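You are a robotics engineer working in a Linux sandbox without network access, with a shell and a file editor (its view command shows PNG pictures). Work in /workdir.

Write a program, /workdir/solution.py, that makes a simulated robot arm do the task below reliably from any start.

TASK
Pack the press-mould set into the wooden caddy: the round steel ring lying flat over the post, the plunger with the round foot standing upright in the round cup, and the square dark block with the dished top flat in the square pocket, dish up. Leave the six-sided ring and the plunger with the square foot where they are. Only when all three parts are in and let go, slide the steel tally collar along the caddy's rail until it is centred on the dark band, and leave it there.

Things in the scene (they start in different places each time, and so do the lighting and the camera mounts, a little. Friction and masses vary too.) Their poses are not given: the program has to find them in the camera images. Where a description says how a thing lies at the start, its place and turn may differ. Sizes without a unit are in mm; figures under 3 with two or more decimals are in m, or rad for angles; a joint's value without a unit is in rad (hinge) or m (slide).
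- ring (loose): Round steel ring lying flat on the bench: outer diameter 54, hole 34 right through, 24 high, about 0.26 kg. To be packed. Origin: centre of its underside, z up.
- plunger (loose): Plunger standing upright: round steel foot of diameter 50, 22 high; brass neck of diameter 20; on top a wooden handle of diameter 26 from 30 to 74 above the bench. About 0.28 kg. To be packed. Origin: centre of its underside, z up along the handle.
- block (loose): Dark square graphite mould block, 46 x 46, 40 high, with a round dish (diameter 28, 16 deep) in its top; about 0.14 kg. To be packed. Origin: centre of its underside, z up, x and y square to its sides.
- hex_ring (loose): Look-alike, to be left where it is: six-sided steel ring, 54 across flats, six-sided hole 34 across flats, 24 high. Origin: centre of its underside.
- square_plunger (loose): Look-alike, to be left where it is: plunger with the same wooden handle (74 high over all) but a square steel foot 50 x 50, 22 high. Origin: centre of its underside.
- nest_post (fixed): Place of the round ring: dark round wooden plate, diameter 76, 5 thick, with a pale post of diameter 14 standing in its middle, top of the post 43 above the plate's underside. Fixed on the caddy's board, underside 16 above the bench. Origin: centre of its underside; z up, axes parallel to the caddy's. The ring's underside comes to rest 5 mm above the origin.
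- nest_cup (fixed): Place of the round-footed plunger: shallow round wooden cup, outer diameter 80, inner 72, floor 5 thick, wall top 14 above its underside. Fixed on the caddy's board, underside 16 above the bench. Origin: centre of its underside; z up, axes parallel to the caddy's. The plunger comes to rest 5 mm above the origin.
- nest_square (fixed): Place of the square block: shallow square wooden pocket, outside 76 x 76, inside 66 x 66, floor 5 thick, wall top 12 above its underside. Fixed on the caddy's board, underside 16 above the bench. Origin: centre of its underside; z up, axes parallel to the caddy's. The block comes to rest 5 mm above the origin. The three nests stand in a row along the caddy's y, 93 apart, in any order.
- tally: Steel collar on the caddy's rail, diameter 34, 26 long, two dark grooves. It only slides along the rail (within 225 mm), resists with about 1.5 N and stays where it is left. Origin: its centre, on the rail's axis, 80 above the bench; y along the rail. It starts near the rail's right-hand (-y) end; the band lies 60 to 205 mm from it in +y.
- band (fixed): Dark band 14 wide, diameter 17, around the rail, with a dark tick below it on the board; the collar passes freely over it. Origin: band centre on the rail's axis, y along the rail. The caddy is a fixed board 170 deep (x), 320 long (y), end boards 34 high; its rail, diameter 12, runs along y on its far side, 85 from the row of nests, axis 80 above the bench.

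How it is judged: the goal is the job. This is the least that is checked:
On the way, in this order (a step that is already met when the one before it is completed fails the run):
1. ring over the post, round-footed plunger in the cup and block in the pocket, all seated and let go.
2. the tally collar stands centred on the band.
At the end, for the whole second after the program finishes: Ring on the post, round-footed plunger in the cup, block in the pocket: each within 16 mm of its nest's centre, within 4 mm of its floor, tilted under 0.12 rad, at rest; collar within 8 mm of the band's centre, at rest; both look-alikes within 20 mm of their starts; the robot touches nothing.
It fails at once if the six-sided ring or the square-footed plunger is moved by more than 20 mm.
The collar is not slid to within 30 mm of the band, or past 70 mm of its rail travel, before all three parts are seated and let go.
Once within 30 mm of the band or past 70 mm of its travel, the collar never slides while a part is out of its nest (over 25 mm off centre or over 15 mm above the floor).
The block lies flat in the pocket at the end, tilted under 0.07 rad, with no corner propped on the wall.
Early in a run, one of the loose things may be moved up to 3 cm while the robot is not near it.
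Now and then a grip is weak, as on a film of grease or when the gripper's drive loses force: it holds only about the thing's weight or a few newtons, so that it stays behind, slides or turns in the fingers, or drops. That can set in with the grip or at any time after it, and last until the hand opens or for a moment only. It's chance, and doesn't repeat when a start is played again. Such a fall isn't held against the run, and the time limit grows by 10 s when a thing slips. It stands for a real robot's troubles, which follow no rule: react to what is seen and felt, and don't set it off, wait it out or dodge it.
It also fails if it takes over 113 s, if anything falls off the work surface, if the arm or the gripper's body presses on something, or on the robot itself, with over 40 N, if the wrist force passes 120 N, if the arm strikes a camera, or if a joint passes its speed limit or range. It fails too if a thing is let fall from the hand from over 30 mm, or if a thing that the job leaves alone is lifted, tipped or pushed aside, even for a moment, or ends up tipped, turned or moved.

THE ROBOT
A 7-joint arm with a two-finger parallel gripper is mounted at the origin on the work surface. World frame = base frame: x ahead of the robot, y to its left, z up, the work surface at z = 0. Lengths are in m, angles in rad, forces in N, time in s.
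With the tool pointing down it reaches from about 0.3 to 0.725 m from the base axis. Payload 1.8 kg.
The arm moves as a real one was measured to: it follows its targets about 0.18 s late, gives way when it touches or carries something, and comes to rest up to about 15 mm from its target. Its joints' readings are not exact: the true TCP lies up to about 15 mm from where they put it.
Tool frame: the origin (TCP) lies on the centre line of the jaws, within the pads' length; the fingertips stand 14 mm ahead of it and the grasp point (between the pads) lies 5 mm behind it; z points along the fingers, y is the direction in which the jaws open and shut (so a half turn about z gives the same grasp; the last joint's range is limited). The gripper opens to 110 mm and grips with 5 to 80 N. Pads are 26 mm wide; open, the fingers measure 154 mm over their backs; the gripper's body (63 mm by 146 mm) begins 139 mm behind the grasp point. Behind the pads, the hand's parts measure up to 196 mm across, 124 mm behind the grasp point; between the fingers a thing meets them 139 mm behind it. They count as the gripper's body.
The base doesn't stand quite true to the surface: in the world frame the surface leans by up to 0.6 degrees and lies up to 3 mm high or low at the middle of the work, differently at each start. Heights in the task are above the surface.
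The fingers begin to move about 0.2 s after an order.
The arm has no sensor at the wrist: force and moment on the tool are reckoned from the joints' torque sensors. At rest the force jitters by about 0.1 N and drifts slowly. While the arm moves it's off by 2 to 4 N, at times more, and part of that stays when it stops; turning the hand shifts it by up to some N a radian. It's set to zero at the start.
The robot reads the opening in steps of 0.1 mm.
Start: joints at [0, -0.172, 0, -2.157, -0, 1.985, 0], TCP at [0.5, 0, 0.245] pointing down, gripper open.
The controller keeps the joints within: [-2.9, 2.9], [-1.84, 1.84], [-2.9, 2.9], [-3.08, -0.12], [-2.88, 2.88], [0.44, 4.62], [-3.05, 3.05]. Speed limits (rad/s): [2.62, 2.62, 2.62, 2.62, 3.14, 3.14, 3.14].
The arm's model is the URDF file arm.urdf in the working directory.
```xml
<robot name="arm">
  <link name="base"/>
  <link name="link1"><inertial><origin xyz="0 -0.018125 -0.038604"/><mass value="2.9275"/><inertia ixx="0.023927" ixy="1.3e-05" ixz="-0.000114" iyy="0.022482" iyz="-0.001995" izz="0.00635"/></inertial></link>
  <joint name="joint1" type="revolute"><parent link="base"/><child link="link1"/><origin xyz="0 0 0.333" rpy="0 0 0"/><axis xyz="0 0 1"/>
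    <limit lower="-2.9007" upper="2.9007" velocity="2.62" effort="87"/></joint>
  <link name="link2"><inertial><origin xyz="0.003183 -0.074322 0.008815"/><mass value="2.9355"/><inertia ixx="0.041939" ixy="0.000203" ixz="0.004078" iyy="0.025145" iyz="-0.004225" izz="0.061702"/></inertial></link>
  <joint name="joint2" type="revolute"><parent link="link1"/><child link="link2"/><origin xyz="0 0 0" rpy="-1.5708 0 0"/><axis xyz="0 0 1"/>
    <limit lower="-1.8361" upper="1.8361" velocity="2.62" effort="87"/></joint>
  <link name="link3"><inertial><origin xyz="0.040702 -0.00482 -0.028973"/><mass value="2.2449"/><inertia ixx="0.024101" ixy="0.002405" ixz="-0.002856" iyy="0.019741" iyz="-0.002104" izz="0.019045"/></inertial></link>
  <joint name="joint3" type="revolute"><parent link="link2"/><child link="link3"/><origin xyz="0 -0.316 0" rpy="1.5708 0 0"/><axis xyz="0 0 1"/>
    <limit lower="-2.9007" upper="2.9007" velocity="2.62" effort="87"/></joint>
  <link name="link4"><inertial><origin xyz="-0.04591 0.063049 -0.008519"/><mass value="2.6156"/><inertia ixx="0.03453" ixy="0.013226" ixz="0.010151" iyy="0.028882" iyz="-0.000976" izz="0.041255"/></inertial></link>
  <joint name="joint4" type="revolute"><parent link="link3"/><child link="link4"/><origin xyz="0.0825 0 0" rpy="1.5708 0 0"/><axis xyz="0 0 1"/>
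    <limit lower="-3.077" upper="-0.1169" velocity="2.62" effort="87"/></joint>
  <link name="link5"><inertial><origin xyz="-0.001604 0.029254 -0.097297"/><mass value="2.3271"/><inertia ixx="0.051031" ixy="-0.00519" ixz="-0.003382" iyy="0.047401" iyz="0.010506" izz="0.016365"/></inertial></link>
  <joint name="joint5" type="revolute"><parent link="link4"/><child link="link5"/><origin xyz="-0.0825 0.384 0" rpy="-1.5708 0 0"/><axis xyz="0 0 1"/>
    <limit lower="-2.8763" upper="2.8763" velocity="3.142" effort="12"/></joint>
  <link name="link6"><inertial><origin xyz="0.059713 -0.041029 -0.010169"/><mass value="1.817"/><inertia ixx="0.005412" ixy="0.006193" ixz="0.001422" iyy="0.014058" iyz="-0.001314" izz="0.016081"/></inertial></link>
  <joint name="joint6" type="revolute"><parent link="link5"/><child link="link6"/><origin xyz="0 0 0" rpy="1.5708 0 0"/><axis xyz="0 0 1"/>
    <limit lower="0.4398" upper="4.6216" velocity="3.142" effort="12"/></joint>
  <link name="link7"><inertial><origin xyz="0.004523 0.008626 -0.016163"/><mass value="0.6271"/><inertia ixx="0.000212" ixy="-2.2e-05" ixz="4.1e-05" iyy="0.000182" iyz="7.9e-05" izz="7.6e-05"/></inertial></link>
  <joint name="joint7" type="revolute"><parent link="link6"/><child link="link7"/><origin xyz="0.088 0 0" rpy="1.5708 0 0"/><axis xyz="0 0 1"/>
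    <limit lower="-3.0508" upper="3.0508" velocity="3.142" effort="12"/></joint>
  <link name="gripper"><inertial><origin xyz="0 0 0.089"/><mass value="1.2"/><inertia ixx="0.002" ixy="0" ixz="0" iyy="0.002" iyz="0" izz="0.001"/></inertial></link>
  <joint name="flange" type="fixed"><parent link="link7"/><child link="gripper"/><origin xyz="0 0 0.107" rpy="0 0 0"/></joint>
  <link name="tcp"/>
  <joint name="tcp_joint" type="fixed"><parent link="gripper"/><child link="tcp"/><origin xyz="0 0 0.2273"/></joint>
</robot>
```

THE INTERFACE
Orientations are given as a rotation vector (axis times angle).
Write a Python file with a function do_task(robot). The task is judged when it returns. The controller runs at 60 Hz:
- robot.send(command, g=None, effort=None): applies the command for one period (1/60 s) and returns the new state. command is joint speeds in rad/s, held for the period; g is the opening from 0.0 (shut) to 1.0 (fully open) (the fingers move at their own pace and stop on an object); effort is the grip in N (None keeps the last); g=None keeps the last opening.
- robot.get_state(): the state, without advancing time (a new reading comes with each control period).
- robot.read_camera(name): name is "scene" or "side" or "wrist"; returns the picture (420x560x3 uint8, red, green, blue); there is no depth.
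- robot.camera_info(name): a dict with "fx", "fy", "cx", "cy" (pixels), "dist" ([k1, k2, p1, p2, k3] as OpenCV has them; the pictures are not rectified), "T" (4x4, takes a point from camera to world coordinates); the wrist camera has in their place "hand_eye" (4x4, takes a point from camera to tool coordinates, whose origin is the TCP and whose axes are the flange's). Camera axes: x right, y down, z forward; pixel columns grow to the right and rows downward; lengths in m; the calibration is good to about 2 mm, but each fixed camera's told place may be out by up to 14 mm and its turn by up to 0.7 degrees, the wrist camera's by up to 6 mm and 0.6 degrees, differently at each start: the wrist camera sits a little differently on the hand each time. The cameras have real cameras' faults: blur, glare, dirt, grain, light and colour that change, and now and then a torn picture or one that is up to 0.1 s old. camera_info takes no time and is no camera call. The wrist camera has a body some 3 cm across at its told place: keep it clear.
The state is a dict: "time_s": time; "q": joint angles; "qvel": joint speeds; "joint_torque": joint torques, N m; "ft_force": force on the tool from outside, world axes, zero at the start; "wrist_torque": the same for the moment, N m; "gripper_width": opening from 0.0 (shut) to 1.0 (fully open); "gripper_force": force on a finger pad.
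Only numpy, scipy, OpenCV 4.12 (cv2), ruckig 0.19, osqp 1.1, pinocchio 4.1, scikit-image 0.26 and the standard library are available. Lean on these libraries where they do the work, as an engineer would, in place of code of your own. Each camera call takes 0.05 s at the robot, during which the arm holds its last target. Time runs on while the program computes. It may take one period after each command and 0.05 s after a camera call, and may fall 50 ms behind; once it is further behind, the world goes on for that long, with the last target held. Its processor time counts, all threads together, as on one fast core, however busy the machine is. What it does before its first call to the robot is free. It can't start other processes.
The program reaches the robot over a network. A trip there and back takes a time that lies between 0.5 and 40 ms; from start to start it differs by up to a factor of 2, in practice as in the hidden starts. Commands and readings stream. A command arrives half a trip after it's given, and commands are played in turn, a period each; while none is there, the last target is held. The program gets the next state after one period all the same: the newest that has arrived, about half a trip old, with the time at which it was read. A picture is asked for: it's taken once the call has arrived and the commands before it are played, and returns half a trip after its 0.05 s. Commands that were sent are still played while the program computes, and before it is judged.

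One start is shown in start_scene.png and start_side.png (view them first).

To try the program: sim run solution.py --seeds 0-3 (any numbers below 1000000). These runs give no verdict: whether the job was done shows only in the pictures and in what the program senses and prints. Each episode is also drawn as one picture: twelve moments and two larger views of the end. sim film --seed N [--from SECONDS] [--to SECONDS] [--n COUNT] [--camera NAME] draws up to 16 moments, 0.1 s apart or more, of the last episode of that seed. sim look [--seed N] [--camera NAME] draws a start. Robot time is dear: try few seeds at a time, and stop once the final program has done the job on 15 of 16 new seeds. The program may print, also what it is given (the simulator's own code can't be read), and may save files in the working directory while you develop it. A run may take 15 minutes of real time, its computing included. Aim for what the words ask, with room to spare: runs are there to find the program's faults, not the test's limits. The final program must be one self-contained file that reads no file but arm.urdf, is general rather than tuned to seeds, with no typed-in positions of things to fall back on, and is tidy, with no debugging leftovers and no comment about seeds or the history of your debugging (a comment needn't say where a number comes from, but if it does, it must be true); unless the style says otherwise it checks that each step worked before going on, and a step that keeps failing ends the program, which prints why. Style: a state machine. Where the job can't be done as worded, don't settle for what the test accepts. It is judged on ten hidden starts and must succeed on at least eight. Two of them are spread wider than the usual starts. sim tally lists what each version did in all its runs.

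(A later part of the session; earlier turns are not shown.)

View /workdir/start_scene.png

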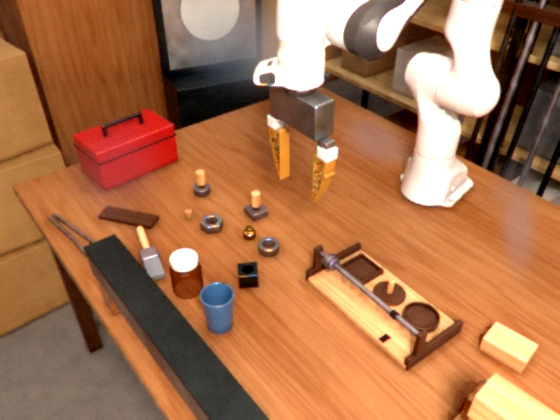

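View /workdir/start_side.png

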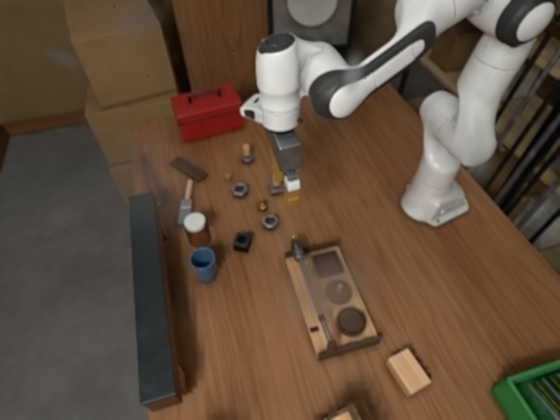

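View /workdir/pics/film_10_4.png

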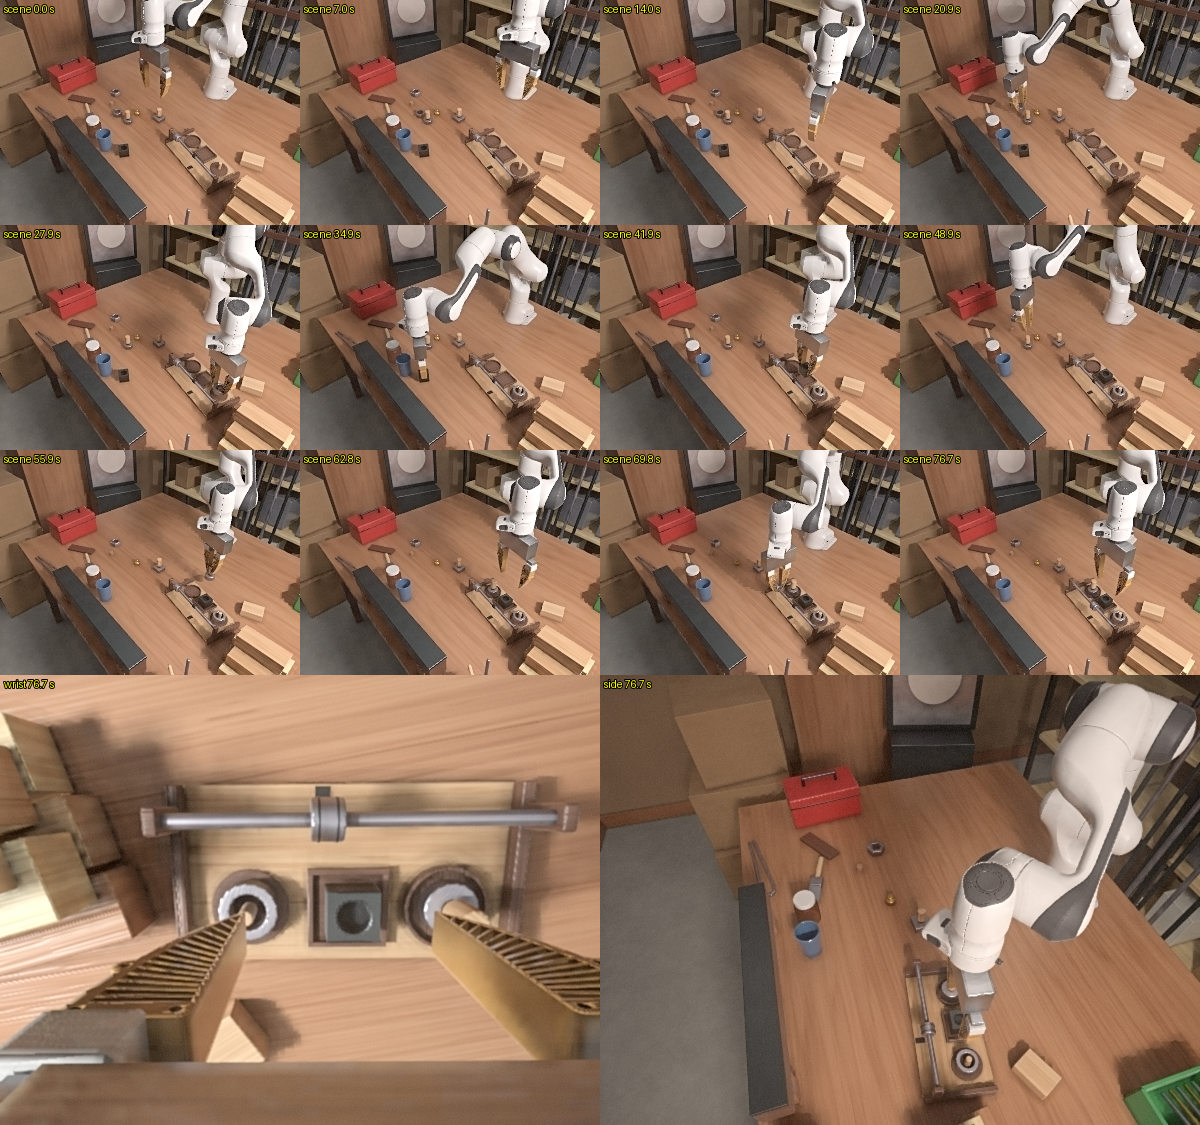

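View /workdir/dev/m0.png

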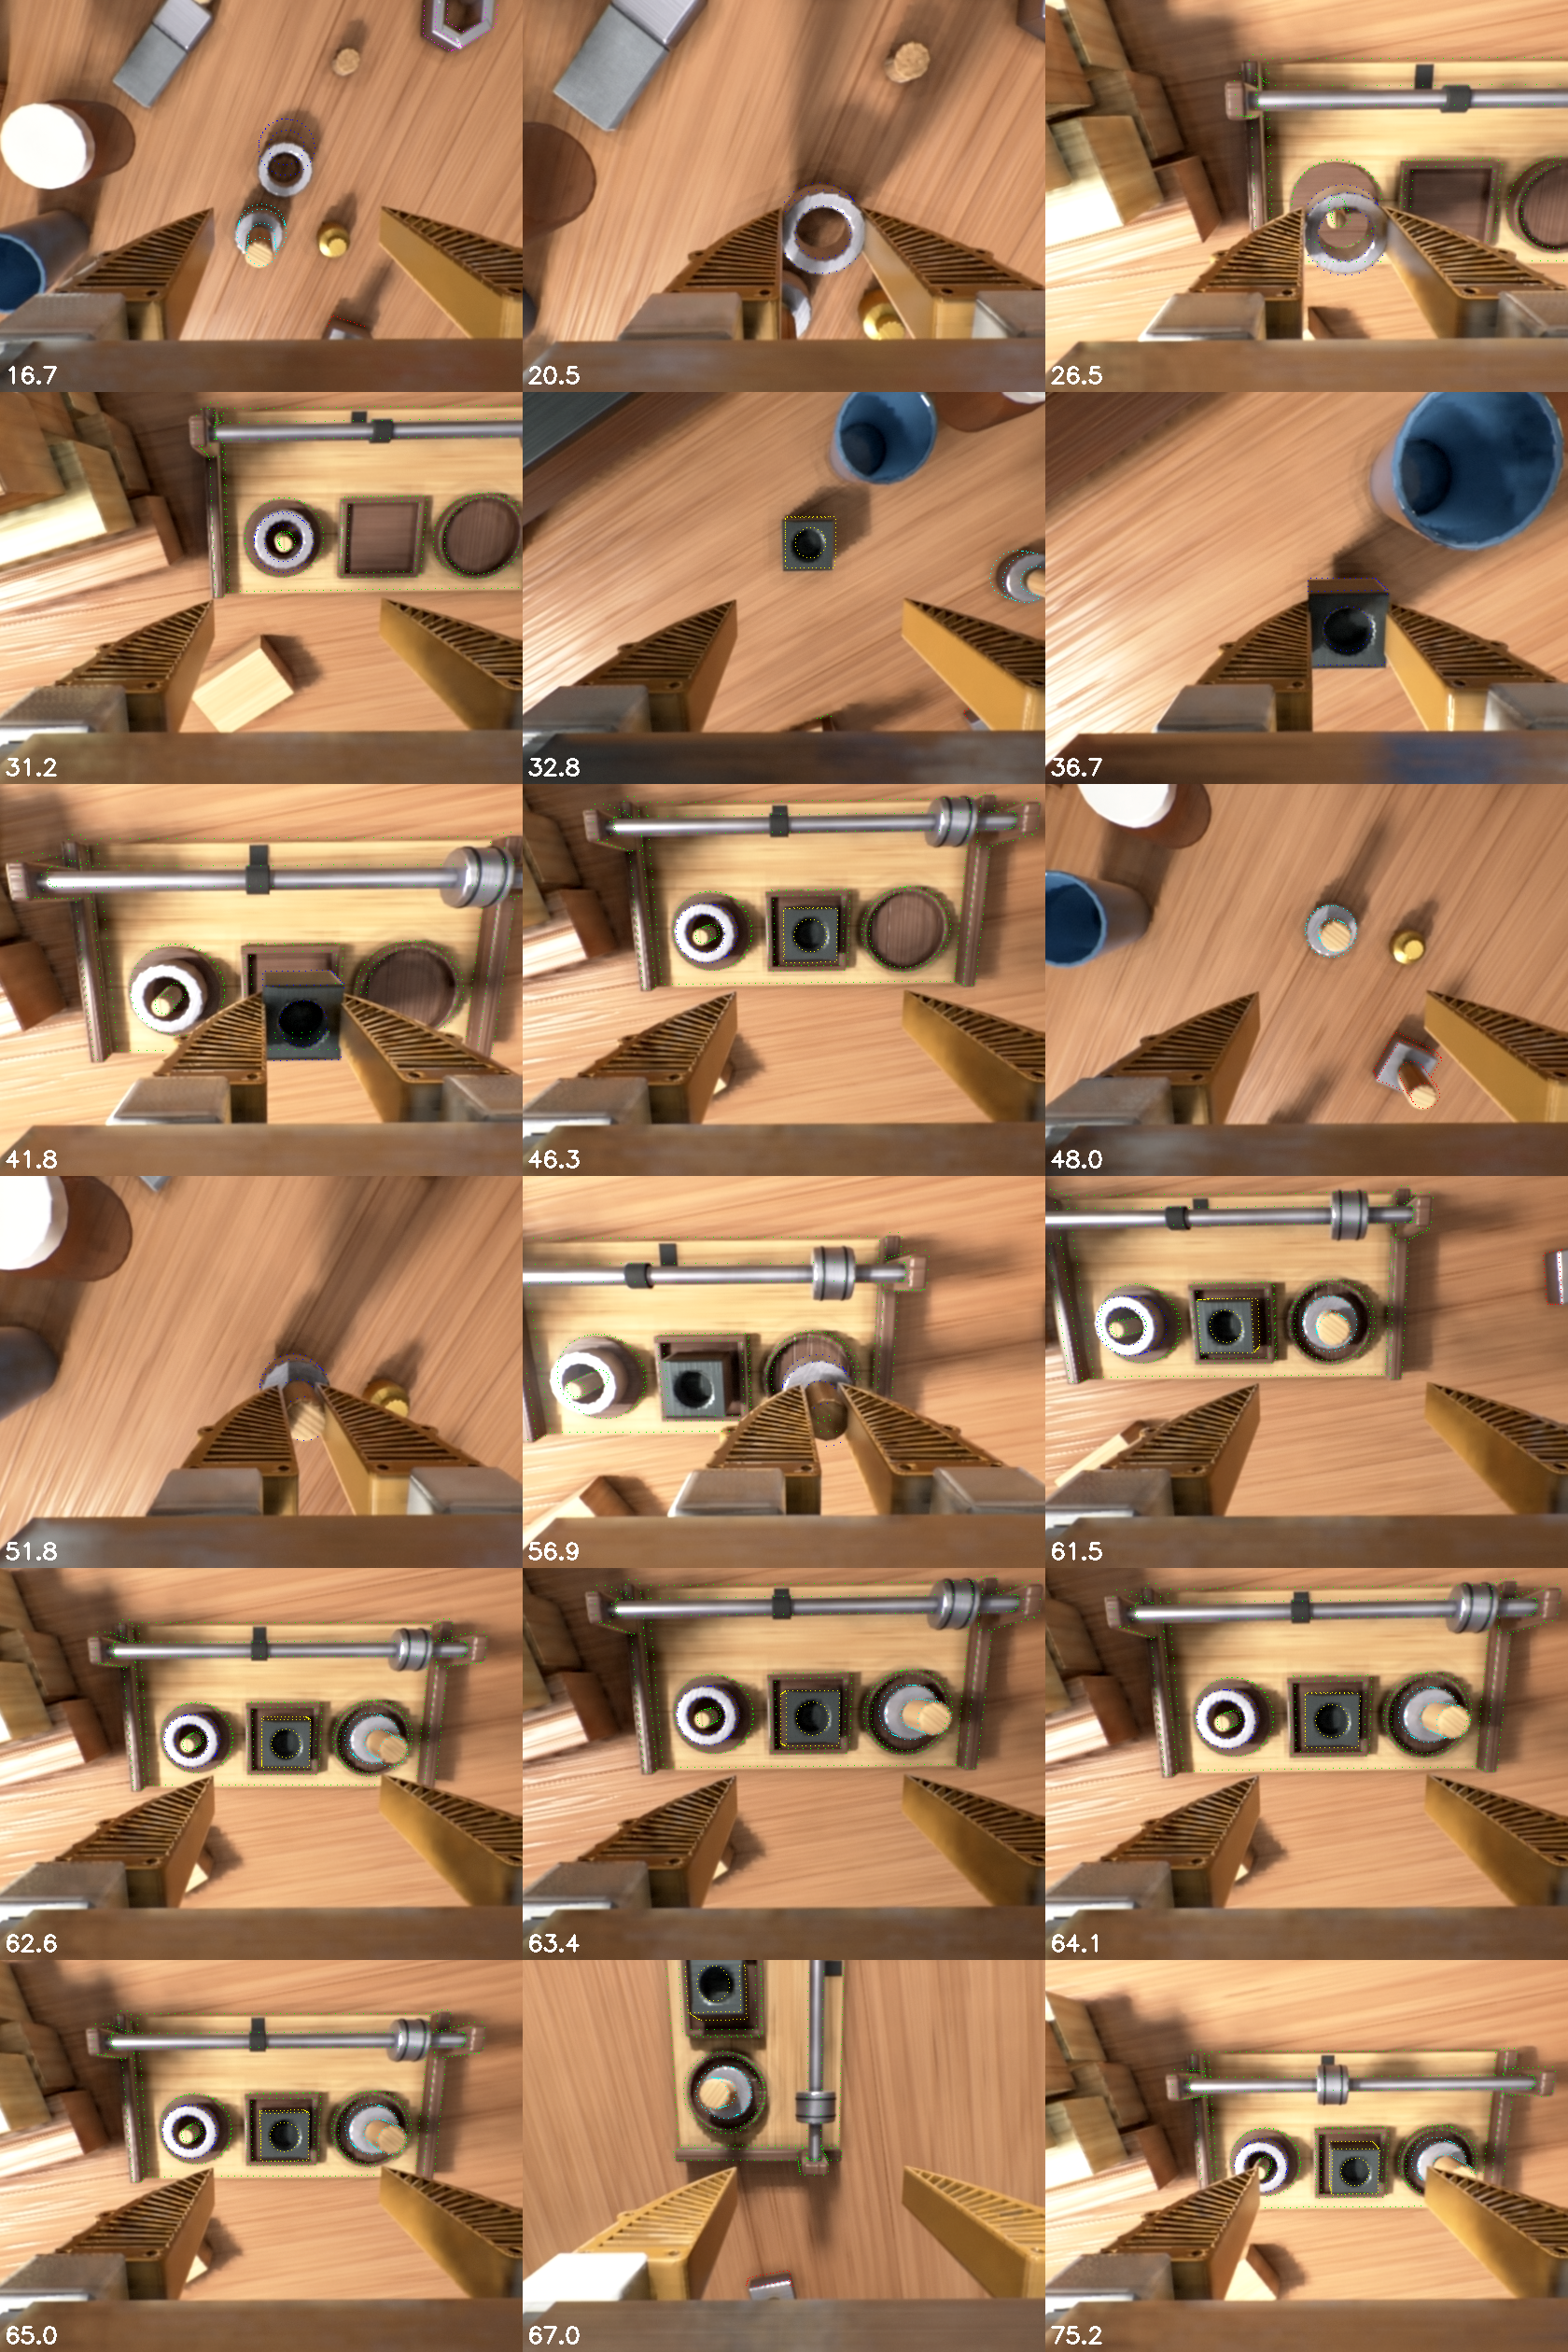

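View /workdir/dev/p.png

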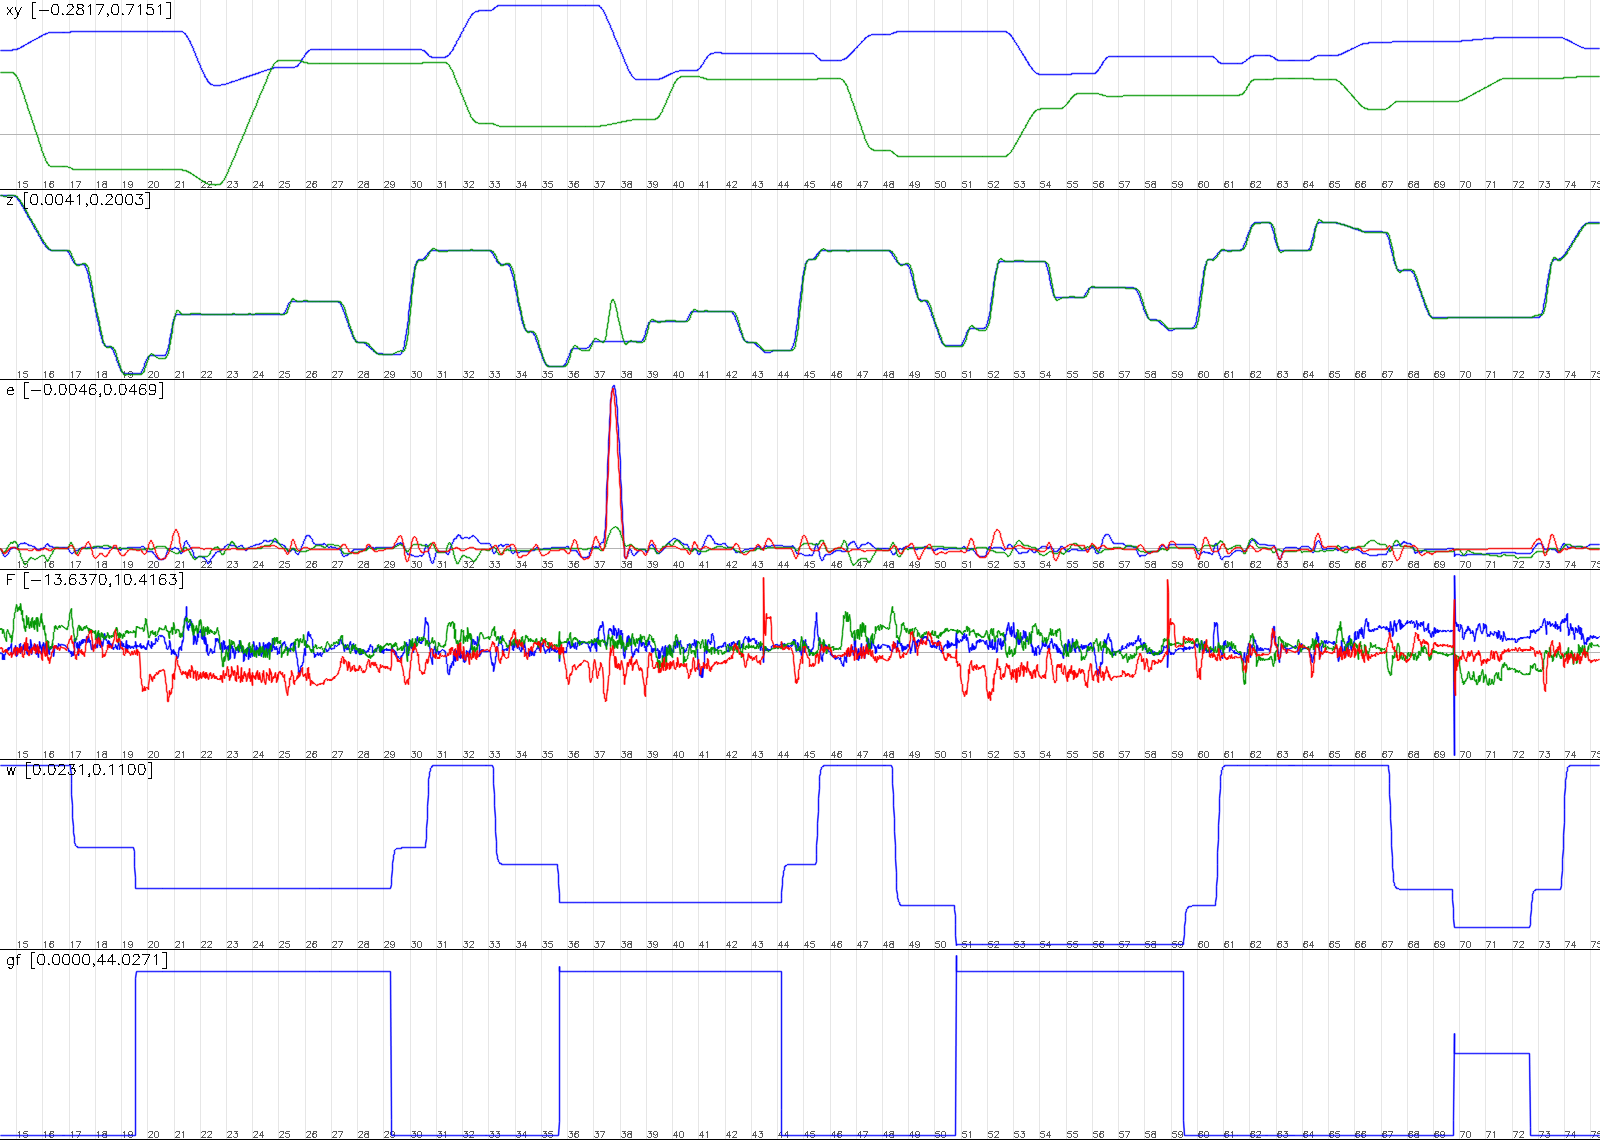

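```bash
cd /workdir; python3 - <<'EOF'
exec(open('dev/lib.py').read())
R=pickle.load(open('dev/runs/r18533_12687.pkl','rb'))
cam=Camera(R['info']); cam.hand_eye=R['he']; k=Kinematics(); k.offsets,k.base=R['off'],R['base']
def V(t):
    s=min(R['shots'],key=lambda s:abs(s['t']-t)); return View(cam,s['pic'],s['q'],k.tool(s['q']),s['w'])
def tri(a):
    A=[]
    for t,u,v in a:
        P=V(t).projection; u=(u*1680/1568)%560; v=(v*1680/1568)%420; A+=[u*P[2]-P[0],v*P[2]-P[1]]
    x=np.linalg.svd(np.array(A))[2][-1]; return x[:3]/x[3]
print('cup rim',tri([(32.8,886,432),(36.7,1474,455)]),'jar',tri([(16.7,47,146),(48.0,1127,783+1)]))
print('knob',tri([(16.7,335,245),(48.0,1411,950)]),'cork',tri([(16.7,347,60),(20.5,911,58)]))
print('wood',tri([(31.2,243,685),(41.8,243,685)][:1]+[(26.5,1360,345)]))
tile([draw(View(cam,s['pic'],s['q'],k.tool(s['q']),s['w']),[],1) for s in R['shots'][:9]],3,'dev/m0.png')
EOF
```

View /workdir/dev/m0.png

```text
cup rim [ 0.7621 -0.0517  0.0794] jar [ 0.7591 -0.1546  0.0833]
knob [ 0.4932 -0.1439  0.0225] cork [ 0.5544 -0.313   0.0184]
wood [0.4304 0.4169 0.1891]
```

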